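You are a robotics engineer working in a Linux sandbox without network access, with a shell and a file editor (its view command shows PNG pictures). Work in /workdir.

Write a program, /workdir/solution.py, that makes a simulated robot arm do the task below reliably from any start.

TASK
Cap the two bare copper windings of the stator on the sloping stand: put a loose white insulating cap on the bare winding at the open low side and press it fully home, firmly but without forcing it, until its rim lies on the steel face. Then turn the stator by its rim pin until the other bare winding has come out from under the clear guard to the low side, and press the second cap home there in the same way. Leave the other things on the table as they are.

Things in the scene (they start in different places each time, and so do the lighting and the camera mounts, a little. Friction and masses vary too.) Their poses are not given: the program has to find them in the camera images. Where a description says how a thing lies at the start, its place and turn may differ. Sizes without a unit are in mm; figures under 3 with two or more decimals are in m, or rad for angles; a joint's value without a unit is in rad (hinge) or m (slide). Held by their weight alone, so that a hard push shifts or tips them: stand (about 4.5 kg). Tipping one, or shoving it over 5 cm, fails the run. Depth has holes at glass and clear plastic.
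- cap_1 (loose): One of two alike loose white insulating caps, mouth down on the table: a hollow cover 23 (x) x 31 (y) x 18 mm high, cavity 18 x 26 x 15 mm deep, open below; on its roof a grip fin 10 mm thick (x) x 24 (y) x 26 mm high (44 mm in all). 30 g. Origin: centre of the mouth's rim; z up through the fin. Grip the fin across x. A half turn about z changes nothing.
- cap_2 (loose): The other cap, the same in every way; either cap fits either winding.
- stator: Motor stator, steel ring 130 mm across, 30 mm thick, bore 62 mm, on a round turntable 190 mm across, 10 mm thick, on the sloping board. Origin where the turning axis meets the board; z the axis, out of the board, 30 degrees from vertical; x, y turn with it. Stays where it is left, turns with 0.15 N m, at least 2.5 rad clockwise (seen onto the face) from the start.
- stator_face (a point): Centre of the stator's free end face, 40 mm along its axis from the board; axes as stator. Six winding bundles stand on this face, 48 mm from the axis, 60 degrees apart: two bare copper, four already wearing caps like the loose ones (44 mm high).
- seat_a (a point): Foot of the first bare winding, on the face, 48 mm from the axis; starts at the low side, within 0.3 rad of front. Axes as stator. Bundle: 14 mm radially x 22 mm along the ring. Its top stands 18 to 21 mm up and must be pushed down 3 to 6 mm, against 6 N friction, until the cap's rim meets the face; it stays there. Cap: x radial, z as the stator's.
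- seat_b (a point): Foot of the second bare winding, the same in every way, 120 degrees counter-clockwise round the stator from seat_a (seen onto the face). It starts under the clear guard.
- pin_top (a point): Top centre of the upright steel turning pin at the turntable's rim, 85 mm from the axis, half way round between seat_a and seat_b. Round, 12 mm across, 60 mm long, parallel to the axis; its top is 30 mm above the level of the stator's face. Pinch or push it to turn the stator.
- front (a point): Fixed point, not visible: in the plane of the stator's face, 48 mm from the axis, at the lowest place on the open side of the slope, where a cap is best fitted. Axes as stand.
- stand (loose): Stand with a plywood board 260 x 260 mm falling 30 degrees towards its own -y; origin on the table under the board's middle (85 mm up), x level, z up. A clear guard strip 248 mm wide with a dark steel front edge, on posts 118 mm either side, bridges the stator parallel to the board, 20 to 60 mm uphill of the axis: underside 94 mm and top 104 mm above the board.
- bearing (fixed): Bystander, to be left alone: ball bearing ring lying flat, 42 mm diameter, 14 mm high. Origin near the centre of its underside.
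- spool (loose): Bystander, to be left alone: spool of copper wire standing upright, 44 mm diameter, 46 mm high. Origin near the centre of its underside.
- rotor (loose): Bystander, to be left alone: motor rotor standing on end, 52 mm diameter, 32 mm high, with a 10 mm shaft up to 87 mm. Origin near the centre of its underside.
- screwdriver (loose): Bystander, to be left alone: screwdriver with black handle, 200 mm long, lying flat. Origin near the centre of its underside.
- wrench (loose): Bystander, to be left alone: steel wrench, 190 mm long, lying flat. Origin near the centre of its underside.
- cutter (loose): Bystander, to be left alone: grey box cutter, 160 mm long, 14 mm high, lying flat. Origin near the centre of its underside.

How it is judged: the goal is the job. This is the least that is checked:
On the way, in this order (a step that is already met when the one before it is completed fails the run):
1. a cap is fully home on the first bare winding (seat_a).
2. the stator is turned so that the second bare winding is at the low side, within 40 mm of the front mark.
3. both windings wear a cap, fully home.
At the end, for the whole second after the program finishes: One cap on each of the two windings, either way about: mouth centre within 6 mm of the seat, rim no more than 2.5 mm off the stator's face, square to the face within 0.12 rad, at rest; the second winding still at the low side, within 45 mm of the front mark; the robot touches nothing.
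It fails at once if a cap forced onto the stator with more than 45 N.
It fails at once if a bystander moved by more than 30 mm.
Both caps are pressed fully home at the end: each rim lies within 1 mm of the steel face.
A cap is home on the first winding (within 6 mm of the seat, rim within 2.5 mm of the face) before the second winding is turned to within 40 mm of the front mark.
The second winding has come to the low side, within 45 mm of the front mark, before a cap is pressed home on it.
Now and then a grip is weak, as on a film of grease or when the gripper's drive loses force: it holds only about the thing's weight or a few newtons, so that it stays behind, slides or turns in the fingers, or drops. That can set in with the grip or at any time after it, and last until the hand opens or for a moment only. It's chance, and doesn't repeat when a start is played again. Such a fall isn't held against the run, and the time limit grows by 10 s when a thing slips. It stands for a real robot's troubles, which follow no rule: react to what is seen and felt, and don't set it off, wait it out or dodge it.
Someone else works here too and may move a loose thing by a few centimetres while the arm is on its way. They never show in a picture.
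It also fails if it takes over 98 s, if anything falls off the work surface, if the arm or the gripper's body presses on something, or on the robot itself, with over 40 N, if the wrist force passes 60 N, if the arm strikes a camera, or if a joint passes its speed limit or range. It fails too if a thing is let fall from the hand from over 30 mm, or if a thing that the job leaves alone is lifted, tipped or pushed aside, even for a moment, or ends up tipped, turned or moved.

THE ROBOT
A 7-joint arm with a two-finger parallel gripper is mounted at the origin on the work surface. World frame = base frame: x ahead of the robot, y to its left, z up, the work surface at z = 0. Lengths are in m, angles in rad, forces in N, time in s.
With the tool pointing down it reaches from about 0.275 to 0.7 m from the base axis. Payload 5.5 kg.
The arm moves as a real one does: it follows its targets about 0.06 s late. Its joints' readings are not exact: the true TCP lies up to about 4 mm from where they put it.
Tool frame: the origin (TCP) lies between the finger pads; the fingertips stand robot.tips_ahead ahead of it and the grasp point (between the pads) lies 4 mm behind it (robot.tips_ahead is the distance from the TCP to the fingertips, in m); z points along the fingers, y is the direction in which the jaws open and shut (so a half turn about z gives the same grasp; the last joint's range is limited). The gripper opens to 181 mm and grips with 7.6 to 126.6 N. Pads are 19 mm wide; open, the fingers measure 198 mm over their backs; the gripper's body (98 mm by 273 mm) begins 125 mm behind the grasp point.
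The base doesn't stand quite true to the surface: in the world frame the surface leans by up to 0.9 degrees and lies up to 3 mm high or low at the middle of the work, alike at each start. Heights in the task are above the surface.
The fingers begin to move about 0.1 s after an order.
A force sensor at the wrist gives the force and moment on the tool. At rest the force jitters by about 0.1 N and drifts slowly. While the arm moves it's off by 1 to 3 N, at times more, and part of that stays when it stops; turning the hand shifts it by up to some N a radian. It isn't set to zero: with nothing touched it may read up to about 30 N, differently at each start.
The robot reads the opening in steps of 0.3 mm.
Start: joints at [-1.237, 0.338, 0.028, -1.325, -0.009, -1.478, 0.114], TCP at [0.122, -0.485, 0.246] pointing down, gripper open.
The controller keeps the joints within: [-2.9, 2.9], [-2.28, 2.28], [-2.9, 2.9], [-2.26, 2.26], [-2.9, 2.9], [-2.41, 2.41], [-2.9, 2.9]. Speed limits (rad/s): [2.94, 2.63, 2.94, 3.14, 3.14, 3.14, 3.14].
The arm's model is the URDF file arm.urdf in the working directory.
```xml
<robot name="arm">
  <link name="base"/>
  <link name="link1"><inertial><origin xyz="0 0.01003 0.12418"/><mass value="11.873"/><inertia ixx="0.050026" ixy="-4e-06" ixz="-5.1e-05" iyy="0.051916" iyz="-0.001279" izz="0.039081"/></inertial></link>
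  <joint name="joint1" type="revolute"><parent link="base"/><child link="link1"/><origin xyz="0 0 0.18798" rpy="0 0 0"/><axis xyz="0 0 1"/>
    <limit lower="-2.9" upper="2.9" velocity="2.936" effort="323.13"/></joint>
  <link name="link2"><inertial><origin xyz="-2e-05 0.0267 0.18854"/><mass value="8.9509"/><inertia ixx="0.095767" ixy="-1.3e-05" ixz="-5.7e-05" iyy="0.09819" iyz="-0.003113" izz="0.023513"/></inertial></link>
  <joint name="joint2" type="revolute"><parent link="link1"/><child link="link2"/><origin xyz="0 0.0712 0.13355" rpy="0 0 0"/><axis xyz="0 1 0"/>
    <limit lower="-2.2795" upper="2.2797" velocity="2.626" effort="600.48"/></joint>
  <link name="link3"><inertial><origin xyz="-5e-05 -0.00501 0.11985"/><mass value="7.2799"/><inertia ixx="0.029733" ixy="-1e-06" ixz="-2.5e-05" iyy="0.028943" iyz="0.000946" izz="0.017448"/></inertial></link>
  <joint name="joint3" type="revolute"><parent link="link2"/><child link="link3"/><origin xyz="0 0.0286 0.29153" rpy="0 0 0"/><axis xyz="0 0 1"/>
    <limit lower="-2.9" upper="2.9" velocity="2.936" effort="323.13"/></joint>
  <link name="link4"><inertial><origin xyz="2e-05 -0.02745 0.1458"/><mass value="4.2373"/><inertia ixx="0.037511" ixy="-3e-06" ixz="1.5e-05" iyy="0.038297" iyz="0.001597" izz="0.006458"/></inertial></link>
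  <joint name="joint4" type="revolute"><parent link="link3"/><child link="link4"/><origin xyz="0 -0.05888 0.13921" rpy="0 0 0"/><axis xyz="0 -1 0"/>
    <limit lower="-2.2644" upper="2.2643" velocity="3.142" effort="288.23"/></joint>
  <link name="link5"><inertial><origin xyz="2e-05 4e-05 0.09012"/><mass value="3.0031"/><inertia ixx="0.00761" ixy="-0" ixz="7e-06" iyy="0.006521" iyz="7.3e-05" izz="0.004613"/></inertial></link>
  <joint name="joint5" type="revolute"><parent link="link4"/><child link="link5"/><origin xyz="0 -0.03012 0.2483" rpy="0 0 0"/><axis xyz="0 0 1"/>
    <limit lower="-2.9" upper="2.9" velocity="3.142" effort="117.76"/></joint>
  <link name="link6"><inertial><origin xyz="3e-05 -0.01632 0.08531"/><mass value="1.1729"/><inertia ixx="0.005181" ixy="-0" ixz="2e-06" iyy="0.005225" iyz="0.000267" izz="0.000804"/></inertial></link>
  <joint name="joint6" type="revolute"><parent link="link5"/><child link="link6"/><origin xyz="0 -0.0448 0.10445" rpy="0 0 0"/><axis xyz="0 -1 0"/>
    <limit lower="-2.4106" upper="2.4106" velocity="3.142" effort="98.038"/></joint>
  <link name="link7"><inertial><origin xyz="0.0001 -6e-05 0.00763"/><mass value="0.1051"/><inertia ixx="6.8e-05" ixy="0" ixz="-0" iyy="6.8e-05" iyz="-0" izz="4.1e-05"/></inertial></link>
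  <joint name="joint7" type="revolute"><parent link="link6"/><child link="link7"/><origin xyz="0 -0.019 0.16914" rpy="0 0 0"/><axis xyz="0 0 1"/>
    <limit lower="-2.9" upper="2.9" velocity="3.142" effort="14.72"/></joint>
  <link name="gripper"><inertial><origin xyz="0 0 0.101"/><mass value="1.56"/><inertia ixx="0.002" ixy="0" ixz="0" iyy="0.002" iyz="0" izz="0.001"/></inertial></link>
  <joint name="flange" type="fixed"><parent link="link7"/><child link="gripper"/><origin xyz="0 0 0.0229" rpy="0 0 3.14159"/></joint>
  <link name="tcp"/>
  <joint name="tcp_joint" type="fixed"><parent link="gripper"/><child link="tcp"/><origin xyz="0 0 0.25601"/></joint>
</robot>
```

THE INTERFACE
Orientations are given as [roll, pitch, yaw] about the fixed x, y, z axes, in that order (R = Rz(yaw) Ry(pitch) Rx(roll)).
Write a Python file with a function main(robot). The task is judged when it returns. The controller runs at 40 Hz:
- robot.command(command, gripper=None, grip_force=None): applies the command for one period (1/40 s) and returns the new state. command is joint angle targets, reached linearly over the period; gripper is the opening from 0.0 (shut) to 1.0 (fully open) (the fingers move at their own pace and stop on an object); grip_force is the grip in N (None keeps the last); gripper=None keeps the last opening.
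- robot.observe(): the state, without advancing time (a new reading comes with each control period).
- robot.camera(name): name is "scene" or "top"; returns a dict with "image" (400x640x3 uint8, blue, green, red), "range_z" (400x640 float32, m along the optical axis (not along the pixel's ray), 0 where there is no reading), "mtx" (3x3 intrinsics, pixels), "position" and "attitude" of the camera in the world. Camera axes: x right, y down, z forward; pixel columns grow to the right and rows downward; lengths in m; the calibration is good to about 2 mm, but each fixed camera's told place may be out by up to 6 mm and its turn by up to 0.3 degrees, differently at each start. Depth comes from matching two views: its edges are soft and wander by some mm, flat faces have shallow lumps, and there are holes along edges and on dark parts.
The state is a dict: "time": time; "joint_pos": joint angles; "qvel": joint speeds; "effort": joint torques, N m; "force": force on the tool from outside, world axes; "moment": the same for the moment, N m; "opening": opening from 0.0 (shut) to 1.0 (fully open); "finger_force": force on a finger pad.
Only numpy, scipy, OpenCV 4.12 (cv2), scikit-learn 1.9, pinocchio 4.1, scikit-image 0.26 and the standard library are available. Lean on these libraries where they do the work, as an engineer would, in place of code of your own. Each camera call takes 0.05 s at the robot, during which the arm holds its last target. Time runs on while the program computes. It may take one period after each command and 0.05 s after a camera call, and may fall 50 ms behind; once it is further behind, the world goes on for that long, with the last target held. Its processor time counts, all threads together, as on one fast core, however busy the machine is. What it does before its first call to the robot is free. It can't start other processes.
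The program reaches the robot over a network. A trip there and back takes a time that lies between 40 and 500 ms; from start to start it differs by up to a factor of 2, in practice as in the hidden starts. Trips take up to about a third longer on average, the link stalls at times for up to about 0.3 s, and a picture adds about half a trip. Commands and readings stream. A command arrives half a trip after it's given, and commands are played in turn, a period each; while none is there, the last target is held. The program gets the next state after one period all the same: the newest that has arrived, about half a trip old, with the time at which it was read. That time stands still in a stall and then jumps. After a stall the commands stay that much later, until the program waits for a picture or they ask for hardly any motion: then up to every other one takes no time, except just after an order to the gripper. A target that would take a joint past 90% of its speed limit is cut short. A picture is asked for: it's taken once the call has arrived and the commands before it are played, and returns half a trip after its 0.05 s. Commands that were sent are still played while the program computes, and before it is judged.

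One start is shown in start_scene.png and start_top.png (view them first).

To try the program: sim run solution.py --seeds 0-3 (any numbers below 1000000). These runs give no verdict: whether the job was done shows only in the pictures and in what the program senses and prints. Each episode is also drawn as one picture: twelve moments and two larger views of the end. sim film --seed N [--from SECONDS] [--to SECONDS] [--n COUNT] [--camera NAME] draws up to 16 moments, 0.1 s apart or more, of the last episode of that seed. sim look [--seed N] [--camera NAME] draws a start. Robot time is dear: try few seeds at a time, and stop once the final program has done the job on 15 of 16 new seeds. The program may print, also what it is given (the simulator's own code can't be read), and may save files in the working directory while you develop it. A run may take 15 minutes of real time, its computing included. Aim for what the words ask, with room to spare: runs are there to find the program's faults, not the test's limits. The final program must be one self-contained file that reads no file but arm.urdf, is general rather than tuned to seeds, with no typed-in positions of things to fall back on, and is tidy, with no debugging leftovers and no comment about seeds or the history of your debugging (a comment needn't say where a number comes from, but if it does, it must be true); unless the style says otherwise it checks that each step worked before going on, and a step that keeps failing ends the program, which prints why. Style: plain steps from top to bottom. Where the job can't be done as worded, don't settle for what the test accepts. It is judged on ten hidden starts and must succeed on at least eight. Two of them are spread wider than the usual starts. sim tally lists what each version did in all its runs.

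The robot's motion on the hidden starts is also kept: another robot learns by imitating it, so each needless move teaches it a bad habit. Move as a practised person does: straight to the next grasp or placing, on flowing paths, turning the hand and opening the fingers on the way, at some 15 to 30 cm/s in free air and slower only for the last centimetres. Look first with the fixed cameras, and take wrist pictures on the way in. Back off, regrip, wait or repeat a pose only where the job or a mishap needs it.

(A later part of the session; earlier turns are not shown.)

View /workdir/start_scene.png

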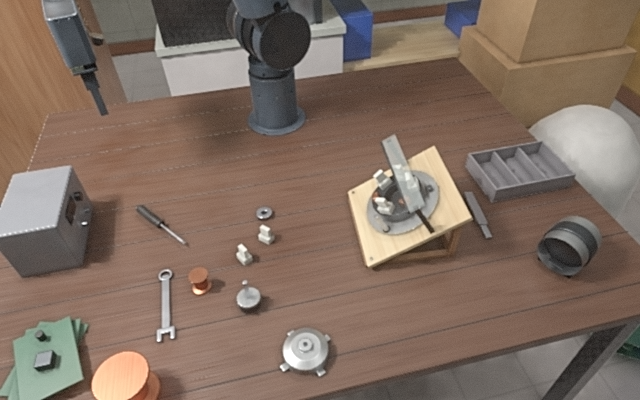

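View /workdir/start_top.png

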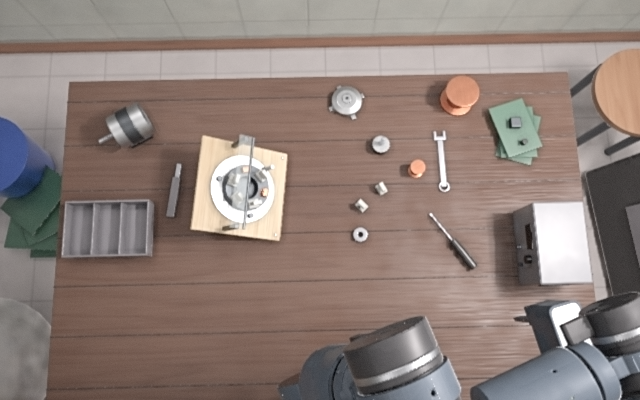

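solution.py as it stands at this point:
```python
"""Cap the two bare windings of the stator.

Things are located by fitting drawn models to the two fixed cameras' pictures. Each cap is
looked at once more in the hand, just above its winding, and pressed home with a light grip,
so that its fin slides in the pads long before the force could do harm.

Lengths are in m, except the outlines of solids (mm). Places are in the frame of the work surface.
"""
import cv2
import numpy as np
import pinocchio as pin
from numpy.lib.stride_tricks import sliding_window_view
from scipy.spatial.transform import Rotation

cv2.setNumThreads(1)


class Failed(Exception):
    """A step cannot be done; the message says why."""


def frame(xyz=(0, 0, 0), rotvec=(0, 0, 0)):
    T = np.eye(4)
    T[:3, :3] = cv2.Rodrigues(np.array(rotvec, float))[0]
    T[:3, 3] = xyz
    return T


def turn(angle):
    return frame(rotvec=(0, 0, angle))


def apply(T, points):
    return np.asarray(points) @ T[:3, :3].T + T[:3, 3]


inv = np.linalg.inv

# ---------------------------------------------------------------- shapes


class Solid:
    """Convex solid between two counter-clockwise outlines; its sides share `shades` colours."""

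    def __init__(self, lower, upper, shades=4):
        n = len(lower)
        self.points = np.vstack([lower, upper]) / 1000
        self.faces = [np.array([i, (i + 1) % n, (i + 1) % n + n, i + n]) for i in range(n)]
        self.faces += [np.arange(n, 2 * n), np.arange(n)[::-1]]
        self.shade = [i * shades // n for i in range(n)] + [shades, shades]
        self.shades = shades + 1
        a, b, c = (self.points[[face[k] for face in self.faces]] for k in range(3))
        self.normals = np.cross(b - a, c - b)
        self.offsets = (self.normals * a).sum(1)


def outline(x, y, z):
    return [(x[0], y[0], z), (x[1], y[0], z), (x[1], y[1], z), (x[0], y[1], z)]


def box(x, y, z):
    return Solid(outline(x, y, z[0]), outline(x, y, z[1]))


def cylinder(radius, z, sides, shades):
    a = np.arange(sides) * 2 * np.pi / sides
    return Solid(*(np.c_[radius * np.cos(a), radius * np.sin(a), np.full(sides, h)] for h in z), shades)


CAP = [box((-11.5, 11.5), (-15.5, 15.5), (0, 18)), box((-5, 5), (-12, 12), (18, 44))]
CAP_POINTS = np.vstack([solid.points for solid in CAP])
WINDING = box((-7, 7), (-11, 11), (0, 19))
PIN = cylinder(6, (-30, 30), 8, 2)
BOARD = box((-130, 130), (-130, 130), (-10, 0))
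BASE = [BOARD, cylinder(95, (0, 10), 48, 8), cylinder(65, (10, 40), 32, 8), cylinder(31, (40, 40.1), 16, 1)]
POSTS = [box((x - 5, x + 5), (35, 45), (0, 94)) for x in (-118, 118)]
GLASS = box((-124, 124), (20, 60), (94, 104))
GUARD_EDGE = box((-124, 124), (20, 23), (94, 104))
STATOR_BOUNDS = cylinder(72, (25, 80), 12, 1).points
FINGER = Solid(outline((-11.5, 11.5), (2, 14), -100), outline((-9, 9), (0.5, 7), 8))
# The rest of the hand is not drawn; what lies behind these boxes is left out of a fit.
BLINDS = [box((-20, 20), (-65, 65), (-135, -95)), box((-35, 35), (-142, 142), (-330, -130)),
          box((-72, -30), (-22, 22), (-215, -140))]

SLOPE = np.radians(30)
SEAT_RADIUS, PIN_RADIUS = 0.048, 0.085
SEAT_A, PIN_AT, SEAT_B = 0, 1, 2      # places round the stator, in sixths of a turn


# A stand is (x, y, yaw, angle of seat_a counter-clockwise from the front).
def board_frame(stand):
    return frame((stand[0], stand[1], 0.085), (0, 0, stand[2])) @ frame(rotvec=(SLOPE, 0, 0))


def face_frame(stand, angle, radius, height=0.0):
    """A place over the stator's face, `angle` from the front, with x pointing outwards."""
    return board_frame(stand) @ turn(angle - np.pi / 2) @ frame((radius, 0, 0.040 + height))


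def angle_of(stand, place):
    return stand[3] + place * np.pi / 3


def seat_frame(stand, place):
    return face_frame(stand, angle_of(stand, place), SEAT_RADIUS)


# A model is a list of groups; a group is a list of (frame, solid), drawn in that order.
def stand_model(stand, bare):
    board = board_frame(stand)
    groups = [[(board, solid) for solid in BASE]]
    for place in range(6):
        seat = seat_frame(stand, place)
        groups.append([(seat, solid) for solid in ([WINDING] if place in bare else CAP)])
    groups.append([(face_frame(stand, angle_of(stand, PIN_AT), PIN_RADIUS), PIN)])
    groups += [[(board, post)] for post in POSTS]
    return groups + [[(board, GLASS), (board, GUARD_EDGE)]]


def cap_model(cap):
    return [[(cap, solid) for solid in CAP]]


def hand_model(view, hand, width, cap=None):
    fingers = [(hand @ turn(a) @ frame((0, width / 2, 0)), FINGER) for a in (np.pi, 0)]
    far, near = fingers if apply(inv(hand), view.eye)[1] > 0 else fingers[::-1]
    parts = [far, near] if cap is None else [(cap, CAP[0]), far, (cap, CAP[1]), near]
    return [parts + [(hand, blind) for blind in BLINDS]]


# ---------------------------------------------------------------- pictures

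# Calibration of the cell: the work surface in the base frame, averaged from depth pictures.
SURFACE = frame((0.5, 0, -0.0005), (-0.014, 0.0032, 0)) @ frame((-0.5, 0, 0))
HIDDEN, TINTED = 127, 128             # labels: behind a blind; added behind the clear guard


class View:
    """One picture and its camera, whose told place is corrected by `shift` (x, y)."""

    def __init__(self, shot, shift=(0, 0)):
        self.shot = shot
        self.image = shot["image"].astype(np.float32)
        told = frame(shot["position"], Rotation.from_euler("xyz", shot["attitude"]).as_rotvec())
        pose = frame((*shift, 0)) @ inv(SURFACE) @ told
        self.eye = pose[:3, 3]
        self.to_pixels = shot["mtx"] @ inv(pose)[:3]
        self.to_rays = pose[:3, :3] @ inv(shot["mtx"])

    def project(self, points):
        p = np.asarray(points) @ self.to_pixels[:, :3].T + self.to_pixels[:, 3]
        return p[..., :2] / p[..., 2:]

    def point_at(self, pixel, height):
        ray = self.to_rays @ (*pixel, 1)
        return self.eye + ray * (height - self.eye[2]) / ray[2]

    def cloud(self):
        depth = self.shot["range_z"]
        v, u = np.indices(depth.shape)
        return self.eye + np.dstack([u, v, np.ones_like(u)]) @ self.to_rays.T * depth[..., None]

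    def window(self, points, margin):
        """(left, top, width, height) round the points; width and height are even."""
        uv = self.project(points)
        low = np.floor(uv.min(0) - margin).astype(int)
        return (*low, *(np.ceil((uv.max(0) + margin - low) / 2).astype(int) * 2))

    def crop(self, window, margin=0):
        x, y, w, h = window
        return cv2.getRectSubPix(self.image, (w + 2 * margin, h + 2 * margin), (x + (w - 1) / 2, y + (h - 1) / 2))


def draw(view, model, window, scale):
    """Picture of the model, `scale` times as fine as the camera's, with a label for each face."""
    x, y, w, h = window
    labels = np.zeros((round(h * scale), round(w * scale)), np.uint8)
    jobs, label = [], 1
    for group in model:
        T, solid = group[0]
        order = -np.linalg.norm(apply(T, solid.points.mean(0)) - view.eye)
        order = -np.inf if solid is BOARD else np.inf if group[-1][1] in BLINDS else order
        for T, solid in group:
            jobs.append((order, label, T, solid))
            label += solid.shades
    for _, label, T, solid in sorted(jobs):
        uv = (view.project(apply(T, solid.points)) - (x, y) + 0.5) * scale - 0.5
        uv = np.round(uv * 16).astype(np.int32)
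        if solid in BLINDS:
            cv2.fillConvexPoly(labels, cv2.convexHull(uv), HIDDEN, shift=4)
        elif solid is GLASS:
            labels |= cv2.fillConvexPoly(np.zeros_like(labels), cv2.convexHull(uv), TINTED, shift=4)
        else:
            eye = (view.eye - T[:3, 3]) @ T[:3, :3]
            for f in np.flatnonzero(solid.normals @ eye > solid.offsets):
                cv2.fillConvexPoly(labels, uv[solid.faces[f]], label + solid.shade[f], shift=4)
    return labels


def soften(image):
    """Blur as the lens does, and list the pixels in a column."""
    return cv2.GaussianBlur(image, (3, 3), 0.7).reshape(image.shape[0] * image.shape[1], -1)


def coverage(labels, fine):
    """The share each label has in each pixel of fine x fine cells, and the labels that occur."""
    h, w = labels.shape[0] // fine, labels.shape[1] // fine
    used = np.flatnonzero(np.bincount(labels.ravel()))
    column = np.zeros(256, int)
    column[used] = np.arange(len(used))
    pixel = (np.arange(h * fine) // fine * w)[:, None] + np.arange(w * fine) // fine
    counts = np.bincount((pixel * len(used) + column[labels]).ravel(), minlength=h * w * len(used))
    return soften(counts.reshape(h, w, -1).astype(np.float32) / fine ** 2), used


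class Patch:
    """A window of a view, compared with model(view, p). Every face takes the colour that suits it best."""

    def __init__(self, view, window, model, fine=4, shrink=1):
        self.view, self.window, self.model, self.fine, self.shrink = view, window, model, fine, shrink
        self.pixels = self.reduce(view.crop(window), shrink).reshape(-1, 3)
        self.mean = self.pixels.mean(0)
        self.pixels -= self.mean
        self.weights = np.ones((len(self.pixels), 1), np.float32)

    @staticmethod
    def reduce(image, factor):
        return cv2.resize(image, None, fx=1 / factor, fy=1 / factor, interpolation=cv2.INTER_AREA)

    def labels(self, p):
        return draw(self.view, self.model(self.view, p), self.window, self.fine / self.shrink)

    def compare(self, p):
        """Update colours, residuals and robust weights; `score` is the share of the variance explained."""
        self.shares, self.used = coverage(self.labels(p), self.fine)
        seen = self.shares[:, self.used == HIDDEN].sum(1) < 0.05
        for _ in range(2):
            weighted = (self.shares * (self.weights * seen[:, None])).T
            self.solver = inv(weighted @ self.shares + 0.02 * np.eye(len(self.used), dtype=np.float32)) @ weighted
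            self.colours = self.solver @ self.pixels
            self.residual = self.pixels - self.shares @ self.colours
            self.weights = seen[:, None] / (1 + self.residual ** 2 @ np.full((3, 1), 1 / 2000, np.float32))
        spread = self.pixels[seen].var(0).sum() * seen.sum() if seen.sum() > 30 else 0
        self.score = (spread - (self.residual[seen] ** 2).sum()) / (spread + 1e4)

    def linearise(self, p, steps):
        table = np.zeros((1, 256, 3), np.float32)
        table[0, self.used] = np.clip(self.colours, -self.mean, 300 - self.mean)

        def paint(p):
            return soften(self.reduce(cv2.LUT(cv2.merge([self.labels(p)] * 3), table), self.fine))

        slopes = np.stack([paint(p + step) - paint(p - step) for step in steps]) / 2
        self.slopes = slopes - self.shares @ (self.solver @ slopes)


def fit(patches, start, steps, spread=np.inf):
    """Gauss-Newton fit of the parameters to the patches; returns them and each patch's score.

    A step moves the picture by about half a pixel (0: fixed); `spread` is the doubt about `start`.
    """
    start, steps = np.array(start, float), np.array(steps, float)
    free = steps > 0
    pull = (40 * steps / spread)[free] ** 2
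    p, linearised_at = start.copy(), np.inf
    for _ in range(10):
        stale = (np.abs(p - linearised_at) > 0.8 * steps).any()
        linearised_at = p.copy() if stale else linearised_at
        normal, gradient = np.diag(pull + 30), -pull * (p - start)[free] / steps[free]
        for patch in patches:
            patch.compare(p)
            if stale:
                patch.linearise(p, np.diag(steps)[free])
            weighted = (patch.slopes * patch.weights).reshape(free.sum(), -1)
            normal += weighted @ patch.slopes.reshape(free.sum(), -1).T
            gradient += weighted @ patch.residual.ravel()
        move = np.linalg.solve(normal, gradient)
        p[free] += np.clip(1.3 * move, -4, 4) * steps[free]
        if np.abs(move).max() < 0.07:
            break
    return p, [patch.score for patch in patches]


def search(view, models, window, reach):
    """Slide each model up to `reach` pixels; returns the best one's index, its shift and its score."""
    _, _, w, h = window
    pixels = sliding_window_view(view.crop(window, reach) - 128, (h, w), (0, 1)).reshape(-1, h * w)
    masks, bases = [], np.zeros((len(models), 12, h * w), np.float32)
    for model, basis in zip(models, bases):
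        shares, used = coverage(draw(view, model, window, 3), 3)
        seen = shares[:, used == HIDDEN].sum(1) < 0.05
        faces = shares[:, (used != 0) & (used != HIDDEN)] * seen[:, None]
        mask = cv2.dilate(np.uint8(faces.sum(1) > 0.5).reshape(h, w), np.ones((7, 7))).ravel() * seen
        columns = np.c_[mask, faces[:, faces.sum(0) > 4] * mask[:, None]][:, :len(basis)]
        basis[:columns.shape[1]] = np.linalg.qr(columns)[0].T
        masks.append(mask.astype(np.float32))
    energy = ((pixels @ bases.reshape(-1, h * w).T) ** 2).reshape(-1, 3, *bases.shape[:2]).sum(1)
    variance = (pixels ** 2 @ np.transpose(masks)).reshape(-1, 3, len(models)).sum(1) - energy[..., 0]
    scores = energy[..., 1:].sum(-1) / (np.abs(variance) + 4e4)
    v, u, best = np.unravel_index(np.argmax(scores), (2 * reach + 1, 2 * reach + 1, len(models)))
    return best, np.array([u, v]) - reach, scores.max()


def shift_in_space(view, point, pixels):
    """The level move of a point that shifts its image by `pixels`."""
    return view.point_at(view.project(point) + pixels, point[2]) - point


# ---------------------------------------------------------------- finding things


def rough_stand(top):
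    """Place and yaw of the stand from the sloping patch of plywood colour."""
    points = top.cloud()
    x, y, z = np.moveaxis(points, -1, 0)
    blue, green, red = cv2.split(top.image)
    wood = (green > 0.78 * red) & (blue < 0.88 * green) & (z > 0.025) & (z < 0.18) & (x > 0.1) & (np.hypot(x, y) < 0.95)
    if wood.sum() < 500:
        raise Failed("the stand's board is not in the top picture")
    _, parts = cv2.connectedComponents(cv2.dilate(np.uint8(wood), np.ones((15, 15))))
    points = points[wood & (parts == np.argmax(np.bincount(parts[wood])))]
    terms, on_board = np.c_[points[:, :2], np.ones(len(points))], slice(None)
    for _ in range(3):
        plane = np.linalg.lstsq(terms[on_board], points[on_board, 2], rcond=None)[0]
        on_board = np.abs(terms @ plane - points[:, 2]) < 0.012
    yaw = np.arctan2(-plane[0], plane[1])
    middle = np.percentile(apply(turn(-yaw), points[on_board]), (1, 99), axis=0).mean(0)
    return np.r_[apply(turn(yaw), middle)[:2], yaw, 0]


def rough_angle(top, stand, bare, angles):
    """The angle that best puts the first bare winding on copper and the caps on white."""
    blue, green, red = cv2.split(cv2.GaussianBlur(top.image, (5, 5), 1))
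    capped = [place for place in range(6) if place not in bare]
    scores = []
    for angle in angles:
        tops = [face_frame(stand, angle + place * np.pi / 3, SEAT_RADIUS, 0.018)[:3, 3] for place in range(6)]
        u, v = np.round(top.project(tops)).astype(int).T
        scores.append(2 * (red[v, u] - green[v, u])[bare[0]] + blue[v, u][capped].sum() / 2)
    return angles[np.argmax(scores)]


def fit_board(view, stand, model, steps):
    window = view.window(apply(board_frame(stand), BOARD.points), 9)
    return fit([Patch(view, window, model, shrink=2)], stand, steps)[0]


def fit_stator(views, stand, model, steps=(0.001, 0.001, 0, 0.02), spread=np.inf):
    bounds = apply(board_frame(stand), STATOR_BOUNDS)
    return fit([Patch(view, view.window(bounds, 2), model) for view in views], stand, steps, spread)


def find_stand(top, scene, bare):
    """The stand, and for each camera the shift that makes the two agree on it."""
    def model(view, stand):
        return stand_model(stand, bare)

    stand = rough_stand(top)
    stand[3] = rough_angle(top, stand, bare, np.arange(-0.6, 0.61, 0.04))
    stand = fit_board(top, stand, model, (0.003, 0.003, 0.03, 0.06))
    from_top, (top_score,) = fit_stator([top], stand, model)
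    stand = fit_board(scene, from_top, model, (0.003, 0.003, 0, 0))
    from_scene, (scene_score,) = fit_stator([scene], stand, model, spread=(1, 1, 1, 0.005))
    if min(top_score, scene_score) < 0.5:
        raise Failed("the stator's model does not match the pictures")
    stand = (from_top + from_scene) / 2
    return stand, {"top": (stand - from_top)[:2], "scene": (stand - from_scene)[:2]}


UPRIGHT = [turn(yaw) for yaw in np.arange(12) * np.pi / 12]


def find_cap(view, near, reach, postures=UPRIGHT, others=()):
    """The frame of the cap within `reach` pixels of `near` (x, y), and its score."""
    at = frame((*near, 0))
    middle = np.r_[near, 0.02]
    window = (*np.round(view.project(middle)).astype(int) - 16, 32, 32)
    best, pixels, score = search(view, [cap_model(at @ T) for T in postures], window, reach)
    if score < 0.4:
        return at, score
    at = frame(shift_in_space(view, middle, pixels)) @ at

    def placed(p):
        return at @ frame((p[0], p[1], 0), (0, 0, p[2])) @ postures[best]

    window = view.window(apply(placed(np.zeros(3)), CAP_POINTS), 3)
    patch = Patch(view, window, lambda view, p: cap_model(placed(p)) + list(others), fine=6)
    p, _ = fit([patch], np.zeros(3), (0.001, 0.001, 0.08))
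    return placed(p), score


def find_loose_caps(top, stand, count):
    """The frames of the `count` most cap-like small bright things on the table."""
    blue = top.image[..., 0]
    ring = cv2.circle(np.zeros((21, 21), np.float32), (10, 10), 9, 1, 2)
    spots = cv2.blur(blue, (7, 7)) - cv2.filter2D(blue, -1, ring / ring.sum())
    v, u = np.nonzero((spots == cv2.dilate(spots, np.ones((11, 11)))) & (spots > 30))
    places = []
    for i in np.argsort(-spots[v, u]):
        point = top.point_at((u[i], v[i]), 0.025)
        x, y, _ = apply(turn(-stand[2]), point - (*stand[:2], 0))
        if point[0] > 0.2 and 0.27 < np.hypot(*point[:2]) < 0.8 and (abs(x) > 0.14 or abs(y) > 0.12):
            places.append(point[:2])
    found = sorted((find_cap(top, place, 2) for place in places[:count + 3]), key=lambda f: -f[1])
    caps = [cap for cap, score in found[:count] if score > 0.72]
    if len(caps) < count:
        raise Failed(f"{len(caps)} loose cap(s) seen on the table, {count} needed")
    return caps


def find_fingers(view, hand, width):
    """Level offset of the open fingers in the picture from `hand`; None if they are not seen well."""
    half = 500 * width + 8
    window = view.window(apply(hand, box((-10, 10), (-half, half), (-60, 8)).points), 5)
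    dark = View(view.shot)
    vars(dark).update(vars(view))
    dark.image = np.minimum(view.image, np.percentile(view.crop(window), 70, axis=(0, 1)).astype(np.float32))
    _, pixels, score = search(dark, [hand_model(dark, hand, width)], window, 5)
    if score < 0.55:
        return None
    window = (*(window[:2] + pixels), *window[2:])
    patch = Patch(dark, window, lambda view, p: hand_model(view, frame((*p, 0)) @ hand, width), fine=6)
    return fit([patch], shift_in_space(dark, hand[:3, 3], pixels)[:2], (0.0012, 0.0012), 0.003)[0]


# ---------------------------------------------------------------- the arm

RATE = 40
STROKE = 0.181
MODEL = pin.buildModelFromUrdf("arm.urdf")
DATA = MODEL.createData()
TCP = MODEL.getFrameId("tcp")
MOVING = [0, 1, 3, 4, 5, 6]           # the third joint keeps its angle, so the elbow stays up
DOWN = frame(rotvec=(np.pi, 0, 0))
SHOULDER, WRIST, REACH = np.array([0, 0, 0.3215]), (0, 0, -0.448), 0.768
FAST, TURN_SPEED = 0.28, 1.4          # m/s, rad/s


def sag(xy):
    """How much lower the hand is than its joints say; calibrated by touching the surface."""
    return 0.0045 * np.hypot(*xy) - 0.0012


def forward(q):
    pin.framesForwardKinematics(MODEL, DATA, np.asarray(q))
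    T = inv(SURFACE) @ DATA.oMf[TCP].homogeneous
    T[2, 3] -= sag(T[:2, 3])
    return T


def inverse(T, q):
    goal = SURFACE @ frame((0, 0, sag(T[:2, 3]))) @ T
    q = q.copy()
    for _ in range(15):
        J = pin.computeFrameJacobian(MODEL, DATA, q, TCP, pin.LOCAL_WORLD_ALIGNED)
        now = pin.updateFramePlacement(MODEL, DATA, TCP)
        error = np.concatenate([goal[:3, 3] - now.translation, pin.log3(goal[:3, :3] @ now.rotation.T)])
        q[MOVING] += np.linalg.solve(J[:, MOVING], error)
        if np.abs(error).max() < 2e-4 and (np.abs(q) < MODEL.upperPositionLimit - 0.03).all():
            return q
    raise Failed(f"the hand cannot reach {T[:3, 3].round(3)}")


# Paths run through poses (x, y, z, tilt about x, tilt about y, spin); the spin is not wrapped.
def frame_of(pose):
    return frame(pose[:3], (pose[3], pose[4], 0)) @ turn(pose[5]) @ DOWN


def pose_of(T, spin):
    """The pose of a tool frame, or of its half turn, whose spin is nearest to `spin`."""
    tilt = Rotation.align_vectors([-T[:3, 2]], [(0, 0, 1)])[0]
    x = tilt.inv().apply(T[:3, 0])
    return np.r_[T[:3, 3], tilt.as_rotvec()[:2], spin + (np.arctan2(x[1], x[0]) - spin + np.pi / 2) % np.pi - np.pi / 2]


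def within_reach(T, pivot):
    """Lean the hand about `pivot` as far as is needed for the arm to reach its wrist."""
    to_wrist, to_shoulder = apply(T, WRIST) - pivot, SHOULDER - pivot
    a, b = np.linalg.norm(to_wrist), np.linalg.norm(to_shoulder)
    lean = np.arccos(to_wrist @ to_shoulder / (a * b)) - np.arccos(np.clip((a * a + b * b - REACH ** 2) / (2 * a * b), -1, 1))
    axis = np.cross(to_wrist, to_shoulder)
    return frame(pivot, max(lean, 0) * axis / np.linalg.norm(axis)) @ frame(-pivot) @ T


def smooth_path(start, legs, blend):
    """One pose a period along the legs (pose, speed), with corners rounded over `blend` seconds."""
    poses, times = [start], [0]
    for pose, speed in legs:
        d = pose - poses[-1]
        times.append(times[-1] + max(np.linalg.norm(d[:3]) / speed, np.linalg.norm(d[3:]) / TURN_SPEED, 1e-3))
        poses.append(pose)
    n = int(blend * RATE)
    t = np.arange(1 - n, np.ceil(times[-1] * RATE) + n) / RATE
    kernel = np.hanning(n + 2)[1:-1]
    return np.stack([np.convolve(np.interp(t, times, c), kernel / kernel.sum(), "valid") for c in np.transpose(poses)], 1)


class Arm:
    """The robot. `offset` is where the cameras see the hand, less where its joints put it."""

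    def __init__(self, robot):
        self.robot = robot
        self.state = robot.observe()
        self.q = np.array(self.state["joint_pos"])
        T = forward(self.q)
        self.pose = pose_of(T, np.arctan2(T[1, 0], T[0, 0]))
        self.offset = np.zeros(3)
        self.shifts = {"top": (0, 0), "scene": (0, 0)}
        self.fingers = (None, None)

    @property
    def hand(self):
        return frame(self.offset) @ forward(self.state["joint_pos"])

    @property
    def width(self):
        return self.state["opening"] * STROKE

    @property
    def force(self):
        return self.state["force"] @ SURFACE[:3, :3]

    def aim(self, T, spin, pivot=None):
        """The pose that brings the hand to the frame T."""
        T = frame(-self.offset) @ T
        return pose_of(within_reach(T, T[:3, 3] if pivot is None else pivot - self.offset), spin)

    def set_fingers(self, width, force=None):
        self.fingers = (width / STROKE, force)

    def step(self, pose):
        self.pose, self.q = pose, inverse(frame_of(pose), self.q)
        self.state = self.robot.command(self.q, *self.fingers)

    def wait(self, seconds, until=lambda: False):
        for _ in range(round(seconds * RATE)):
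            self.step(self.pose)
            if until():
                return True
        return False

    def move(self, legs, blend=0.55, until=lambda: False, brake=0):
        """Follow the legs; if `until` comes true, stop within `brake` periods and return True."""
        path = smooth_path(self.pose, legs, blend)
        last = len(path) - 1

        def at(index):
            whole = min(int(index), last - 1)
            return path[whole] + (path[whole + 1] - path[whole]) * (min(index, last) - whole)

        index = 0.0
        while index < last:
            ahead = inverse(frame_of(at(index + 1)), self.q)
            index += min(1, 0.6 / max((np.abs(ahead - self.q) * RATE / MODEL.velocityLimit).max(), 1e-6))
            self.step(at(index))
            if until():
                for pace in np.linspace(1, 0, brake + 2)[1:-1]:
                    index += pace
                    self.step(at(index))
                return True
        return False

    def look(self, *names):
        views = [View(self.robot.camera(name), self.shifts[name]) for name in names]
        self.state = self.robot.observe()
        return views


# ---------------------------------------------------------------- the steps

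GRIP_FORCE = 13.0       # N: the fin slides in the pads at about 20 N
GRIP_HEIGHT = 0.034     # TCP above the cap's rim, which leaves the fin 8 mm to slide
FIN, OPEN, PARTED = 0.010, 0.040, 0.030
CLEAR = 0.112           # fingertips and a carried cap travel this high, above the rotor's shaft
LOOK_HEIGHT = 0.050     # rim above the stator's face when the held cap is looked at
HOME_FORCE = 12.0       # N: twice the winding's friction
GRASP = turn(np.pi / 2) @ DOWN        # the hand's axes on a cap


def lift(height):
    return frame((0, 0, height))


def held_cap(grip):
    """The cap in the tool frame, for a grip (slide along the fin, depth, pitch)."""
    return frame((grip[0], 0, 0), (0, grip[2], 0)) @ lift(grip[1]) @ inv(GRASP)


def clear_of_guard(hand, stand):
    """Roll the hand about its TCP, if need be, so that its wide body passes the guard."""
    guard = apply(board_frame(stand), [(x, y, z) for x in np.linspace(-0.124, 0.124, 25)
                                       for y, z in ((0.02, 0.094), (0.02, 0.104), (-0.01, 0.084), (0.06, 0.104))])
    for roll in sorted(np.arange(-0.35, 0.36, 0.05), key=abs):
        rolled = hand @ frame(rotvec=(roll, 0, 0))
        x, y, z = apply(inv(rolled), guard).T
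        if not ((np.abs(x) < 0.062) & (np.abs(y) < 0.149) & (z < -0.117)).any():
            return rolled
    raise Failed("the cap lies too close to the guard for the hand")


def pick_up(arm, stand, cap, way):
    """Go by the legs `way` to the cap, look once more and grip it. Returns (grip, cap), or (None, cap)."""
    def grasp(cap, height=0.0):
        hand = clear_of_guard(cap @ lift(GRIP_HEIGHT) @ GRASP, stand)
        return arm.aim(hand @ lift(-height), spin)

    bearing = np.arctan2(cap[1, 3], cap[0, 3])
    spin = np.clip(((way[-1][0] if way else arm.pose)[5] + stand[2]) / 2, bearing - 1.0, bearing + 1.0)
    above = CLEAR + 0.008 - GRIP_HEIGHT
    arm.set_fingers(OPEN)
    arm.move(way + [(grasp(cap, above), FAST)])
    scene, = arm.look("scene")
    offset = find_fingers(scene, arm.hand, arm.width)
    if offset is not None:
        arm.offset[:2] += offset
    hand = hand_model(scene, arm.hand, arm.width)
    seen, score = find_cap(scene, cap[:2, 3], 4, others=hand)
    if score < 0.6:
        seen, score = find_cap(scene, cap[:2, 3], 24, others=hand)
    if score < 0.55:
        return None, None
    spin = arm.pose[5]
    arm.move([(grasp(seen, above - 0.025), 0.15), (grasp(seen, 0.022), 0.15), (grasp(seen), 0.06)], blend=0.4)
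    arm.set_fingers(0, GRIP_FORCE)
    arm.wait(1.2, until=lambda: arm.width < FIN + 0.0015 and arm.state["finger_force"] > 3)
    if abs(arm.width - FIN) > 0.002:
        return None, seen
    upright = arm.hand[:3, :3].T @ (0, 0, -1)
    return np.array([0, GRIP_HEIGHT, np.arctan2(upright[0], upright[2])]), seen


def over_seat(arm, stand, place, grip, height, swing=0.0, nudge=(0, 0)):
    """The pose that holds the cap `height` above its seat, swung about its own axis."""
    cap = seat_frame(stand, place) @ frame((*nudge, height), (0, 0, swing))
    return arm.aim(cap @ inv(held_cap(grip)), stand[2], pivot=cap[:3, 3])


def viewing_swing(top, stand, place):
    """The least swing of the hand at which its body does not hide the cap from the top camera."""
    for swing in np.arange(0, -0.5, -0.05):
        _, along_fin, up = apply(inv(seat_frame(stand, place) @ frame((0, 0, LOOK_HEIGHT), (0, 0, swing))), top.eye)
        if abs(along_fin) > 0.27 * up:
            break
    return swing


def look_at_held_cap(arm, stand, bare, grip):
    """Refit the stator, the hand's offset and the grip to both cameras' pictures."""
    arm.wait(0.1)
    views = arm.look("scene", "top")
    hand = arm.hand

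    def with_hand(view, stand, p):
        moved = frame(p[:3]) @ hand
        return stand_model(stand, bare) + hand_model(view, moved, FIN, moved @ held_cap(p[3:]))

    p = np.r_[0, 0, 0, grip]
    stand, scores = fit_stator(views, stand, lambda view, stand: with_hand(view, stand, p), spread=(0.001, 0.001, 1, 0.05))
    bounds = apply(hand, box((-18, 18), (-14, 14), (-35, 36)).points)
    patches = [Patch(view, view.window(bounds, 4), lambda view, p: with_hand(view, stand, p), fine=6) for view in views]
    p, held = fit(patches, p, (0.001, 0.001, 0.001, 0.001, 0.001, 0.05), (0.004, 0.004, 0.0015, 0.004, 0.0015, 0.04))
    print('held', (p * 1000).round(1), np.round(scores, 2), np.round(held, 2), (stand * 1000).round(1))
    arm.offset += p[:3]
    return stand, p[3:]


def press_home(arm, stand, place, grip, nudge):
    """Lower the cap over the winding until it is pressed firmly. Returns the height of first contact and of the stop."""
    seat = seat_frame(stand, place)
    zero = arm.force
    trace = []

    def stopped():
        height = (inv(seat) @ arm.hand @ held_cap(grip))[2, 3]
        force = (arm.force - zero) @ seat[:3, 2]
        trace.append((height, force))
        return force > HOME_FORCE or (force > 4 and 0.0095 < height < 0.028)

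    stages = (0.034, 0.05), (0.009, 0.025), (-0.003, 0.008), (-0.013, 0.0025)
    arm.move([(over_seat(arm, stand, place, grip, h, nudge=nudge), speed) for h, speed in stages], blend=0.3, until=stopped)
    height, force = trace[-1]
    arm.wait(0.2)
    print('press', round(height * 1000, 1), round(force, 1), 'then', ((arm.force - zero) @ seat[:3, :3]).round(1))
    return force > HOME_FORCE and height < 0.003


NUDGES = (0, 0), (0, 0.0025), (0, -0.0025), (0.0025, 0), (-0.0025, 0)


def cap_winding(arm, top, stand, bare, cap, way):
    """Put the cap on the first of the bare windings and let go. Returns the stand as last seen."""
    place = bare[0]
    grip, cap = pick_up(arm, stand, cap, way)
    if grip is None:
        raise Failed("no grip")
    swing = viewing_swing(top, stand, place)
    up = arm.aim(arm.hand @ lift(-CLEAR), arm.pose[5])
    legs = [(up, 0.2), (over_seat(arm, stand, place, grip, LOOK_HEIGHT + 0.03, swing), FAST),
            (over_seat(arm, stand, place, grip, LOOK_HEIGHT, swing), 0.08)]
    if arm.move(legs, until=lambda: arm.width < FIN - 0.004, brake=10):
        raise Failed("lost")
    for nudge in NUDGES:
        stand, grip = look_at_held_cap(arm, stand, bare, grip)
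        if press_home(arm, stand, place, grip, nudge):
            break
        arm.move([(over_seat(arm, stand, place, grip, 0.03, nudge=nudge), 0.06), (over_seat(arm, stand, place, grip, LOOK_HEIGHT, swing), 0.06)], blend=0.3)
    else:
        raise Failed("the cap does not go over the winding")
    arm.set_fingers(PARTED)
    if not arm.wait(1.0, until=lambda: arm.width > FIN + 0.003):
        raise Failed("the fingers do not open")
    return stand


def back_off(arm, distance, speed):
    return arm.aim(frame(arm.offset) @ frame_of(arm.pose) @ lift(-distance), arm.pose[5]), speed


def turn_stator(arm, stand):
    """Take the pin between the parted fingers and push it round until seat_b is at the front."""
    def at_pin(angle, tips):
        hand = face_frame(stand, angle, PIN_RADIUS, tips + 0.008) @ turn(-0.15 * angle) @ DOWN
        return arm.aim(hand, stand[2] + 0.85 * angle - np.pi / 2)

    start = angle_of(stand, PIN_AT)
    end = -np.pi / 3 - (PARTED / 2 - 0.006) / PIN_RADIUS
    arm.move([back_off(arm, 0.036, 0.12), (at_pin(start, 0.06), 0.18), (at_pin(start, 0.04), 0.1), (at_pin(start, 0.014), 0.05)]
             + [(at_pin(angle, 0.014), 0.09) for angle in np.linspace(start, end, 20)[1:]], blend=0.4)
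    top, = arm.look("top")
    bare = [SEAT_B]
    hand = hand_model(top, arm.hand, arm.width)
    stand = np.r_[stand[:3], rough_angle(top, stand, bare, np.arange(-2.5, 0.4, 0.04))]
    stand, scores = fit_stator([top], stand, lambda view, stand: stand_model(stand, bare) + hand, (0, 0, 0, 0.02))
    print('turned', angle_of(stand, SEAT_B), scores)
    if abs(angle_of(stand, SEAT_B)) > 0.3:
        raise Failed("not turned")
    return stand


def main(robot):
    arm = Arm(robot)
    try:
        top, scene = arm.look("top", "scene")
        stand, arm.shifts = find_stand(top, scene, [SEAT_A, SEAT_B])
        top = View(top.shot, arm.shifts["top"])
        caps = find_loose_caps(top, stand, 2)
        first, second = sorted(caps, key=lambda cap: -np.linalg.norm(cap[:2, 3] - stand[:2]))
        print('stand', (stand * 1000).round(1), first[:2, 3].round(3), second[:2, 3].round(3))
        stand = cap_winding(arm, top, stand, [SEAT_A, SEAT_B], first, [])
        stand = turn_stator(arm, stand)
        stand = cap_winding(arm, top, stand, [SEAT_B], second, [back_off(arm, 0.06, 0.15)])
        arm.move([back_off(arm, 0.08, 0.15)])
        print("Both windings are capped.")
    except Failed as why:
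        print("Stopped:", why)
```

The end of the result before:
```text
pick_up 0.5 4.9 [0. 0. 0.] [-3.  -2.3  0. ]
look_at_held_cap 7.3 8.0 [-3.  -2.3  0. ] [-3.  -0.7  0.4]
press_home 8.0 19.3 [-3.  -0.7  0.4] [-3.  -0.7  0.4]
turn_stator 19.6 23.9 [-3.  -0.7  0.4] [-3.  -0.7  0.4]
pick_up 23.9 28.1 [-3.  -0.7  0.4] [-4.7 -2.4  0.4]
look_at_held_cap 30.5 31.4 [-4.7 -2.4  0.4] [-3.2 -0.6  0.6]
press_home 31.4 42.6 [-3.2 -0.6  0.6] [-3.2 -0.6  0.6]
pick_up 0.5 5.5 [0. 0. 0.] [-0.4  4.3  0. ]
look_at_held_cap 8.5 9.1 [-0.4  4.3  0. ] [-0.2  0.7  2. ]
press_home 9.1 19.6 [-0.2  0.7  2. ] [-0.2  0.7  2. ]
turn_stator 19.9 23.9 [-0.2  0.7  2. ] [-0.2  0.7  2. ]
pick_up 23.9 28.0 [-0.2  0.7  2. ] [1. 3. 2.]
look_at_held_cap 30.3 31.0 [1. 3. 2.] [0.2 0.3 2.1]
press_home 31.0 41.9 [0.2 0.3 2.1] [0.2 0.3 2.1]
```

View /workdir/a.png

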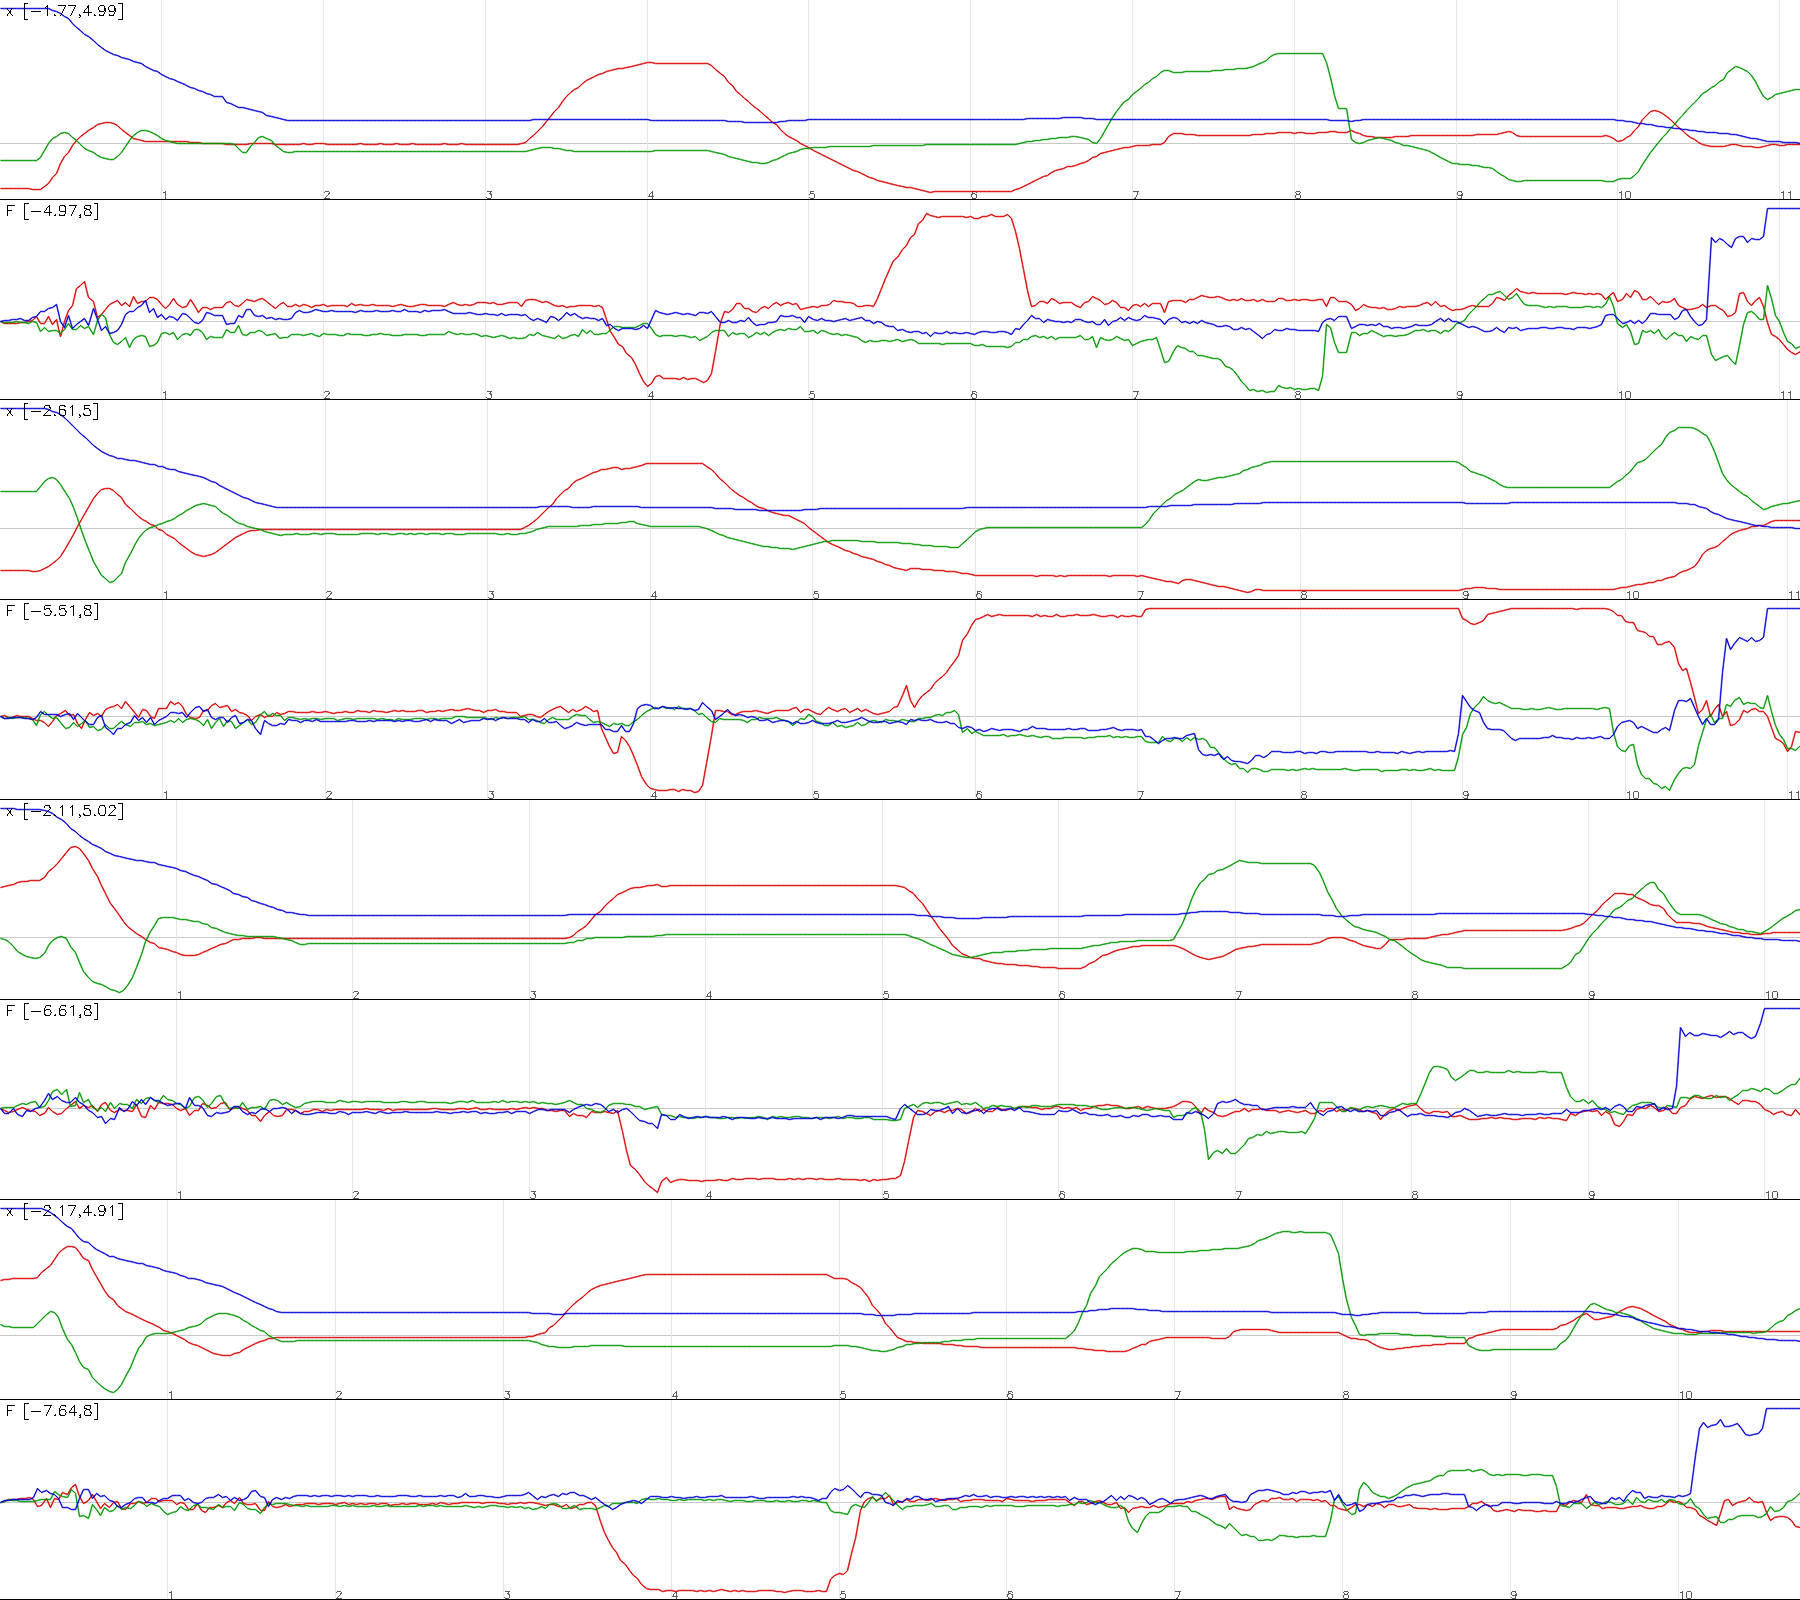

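```bash
cd /workdir; python - <<'E'
s=open('solution.py').read()
a=s.index("def press_home"); b=s.index("NUDGES =")
s=s[:a]+'''def press_home(arm, stand, place, grip, nudge):
    """Lower the cap over the winding; True once it is pressed firmly with its rim at the face."""
    to_seat = inv(seat_frame(stand, place))
    free = [arm.force]
    height = force = 0.0

    def stopped():
        nonlocal height, force
        height = (to_seat @ arm.hand @ held_cap(grip))[2, 3]
        if height > 0.027:
            free.append(arm.force)
        force = to_seat[2, :3] @ (arm.force - np.mean(free[-8:], axis=0))
        return force > HOME_FORCE or (force > 4 and height > 0.0095)

    # A weak grip lets the fin slide until the fingertips meet the roof, a hard stop to creep up on.
    slack = np.clip(grip[1] - 0.026, 0, 0.008)
    stages = (0.036, 0.045), (0.009, 0.025), (0.0045 - slack, 0.008), (-0.013, 0.0025)
    arm.move([(over_seat(arm, stand, place, grip, h, nudge=nudge), speed) for h, speed in stages], blend=0.3, until=stopped)
    print('press', round(height * 1000, 1), round(force, 1))
    return force > HOME_FORCE and height < 0.0035


'''+s[b:]
s=s.replace('''    if not arm.wait(1.0, until=lambda: arm.width > FIN + 0.003):
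        raise Failed("the fingers do not open")
''','''    arm.wait(0.15)
''')
open('solution.py','w').write(s)
E
cat solution.py hook.py > dev.py; sim run dev.py --seeds 2-11 | grep -v drawn
```

```text
seed 2: ran (29.38 s, 0.63 s of it while the program computed)
  peaks (forces smoothed over 0.04 s; joint_speed as a share of its limit): {'wrist_N': 27.56, 'joint_speed': 0.54}; upsets: ['cap_1 was moved 19 mm at 2.6 s']
  printed:
    stand [ 487.2   74.3 -240.8   -7.6] [ 0.633 -0.189] [ 0.552 -0.214]
    held [  3.1  -0.    1.2   0.5  33.4 -12.5] [0.9  0.89] [0.92 0.95] [ 487.2   74.4 -240.8   -7. ]
    press 1.6 22.6
    turned -0.01492331965868754 [np.float64(0.8244656174094565)]
    held [  0.9   0.8  -0.6   0.7  32.5 -33.5] [0.9  0.89] [0.93 0.95] [  487.1    74.5  -240.8 -2107. ]
    press 1.0 17.1
    Both windings are capped.
    key 2634453
seed 3: ran (23.63 s, 0.6 s of it while the program computed)
  peaks (forces smoothed over 0.04 s; joint_speed as a share of its limit): {'wrist_N': 18.45, 'joint_speed': 0.49}; upsets: ['cap_1 was moved 25 mm at 2.0 s']
  printed:
    stand [ 598.7   93.4   54.8 -261.2] [ 0.461 -0.215] [ 0.437 -0.101]
    held [ 1.3 -0.4  1.1  0.1 34.4 35.9] [0.88 0.79] [0.85 0.92] [ 598.7   93.4   54.8 -260.7]
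    press -7.4 12.0
    turned -0.008985899533233255 [np.float64(0.8230329575849753)]
    Stopped: lost
    key 2924562
seed 4: ran (28.24 s, 0.68 s of it while the program computed)
  peaks (forces smoothed over 0.04 s; joint_speed as a share of its limit): {'wrist_N': 25.87, 'joint_speed': 0.53}
  printed:
    stand [ 542.1  136.9 -256.7    2.3] [ 0.685 -0.147] [ 0.461 -0.147]
    held [  0.2  -0.5   1.5  -1.4  34.2 -18.6] [0.88 0.9 ] [0.82 0.94] [ 541.8  136.9 -256.7    3.8]
    press 0.9 13.1
    turned -0.002797364811305325 [np.float64(0.9024129045427336)]
    held [  5.1   1.3   0.8  -3.   34.1 -17. ] [0.88 0.92] [0.83 0.95] [  541.7   136.9  -256.7 -2098.2]
    press 0.6 12.5
    Both windings are capped.
    key 2823884
seed 5: ran (28.42 s, 0.68 s of it while the program computed)
  peaks (forces smoothed over 0.04 s; joint_speed as a share of its limit): {'wrist_N': 25.93, 'joint_speed': 0.45}
  printed:
    stand [ 569.1  289.1 -128.7 -277.9] [ 0.447 -0.164] [ 0.456 -0.029]
    held [ 2.   0.4  0.5 -0.9 35.1 17.1] [0.86 0.85] [0.86 0.96] [ 569.1  289.2 -128.7 -273.3]
    press -0.8 14.2
    turned 0.0012795369294167358 [np.float64(0.8002650119954909)]
    held [  2.5  -0.6   0.2  -2.5  35.6 -10.8] [0.87 0.86] [0.88 0.96] [  568.6   288.9  -128.7 -2095.9]
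    press -1.9 15.0
    Both windings are capped.
    key 2695628
seed 6: ran (30.51 s, 0.58 s of it while the program computed)
  peaks (forces smoothed over 0.04 s; joint_speed as a share of its limit): {'wrist_N': 25.51, 'joint_speed': 0.51}
  printed:
    stand [516.7 234.  -75.  192.8] [ 0.448 -0.217] [ 0.69  -0.133]
    held [ -0.1  -0.    0.5   0.1  34.2 -25.5] [0.73 0.86] [0.89 0.94] [516.6 234.  -75.  194.4]
    press 0.7 12.0
    turned -0.007643393665495157 [np.float64(0.82335740362078)]
    held [  3.4  -1.    0.1  -4.9  33.9 -18.1] [0.7  0.87] [0.89 0.95] [  516.3   233.8   -75.  -2105.9]
    press -5.6 12.9
    Both windings are capped.
    key 2612660
seed 7: ran (33.51 s, 0.97 s of it while the program computed)
  peaks (forces smoothed over 0.04 s; joint_speed as a share of its limit): {'wrist_N': 28.78, 'joint_speed': 0.45}
  printed:
    stand [ 496.1  269.6 -155.9 -159.4] [ 0.397 -0.23 ] [ 0.571 -0.125]
    held [-0.8 -2.   1.6  2.  33.7 18.3] [0.88 0.79] [0.92 0.93] [ 496.1  269.3 -155.9 -158.9]
    press 1.7 14.8
    turned -0.0045717616235427805 [np.float64(0.7817265097266197)]
    held [ 0.8  1.1 -1.9  0.1 36.4 29.2] [0.89 0.81] [0.92 0.92] [  496.1   269.3  -155.9 -2107. ]
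    press 19.5 7.2
    held [ 1.6 -0.7  1.6 -0.3 35.9 27.6] [0.9  0.81] [0.92 0.93] [  496.    269.2  -155.9 -2133.8]
    press 18.3 6.9
    held [ 0.1  0.4  0.  -0.1 35.6 11.6] [0.91 0.83] [0.92 0.93] [  496.1   269.2  -155.9 -2132.3]
    press 1.3 12.4
    Both windings are capped.
    key 2505119
seed 8: ran (6.05 s, 0.38 s of it while the program computed)
  peaks (forces smoothed over 0.04 s; joint_speed as a share of its limit): {'wrist_N': 4.54, 'joint_speed': 0.45}; upsets: ['cap_1 was moved 16 mm at 2.8 s']
  printed:
    stand [558.4 107.7 172.5 134. ] [ 0.523 -0.155] [ 0.487 -0.068]
    Stopped: the hand cannot reach [ 0.493 -0.14   0.101]
    key 2657036
seed 9: ran (28.27 s, 0.67 s of it while the program computed)
  peaks (forces smoothed over 0.04 s; joint_speed as a share of its limit): {'wrist_N': 20.77, 'joint_speed': 0.5}; upsets: ['cap_1 was moved 22 mm at 2.5 s']
  printed:
    stand [630.4 110.4 165.7  54. ] [ 0.561 -0.2  ] [ 0.493 -0.083]
    held [ 0.8  0.5  0.2  1.4 36.5  5.5] [0.87 0.89] [0.89 0.94] [630.2 110.4 165.7  59.1]
    press -2.3 17.0
    turned 0.010627854019286787 [np.float64(0.8489913257582742)]
    held [ 1.7  0.2  0.3 -0.  35.7 24.5] [0.87 0.89] [0.88 0.96] [  630.4   110.3   165.7 -2091.7]
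    press -1.6 15.5
    Both windings are capped.
    key 2804153
seed 10: ran (27.59 s, 0.57 s of it while the program computed)
  peaks (forces smoothed over 0.04 s; joint_speed as a share of its limit): {'wrist_N': 25.22, 'joint_speed': 0.51}
  printed:
    stand [ 658.5  167.1 -211.   -45. ] [ 0.511 -0.189] [ 0.455 -0.138]
    held [  2.1  -0.8   0.2  -1.2  33.3 -21.5] [0.87 0.9 ] [0.84 0.94] [ 658.4  167.1 -211.   -44.8]
    press 0.7 13.9
    turned 0.016550821591112097 [np.float64(0.8744354883271949)]
    held [  1.2   0.   -0.1   1.8  33.2 -14.5] [0.87 0.86] [0.89 0.91] [  658.3   167.1  -211.  -2095.2]
    press 0.3 15.7
    Both windings are capped.
    key 2620375
seed 11: ran (28.12 s, 0.61 s of it while the program computed)
  peaks (forces smoothed over 0.04 s; joint_speed as a share of its limit): {'wrist_N': 26.18, 'joint_speed': 0.47}
  printed:
    stand [ 568.3  116.6 -281.9 -210.2] [ 0.404 -0.297] [ 0.692 -0.138]
    held [  1.6  -0.5   0.9   0.1  33.5 -31.9] [0.87 0.87] [0.92 0.94] [ 568.5  116.8 -281.9 -220.7]
    press 1.0 13.6
    turned 0.03290682117389787 [np.float64(0.8810095852771354)]
    held [  1.1  -0.3   1.1   0.1  34.2 -37.1] [0.87 0.89] [0.94 0.94] [  568.5   117.1  -281.9 -2092.8]
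    press 1.0 13.8
    Both windings are capped.
    key 2770841
10 run
```

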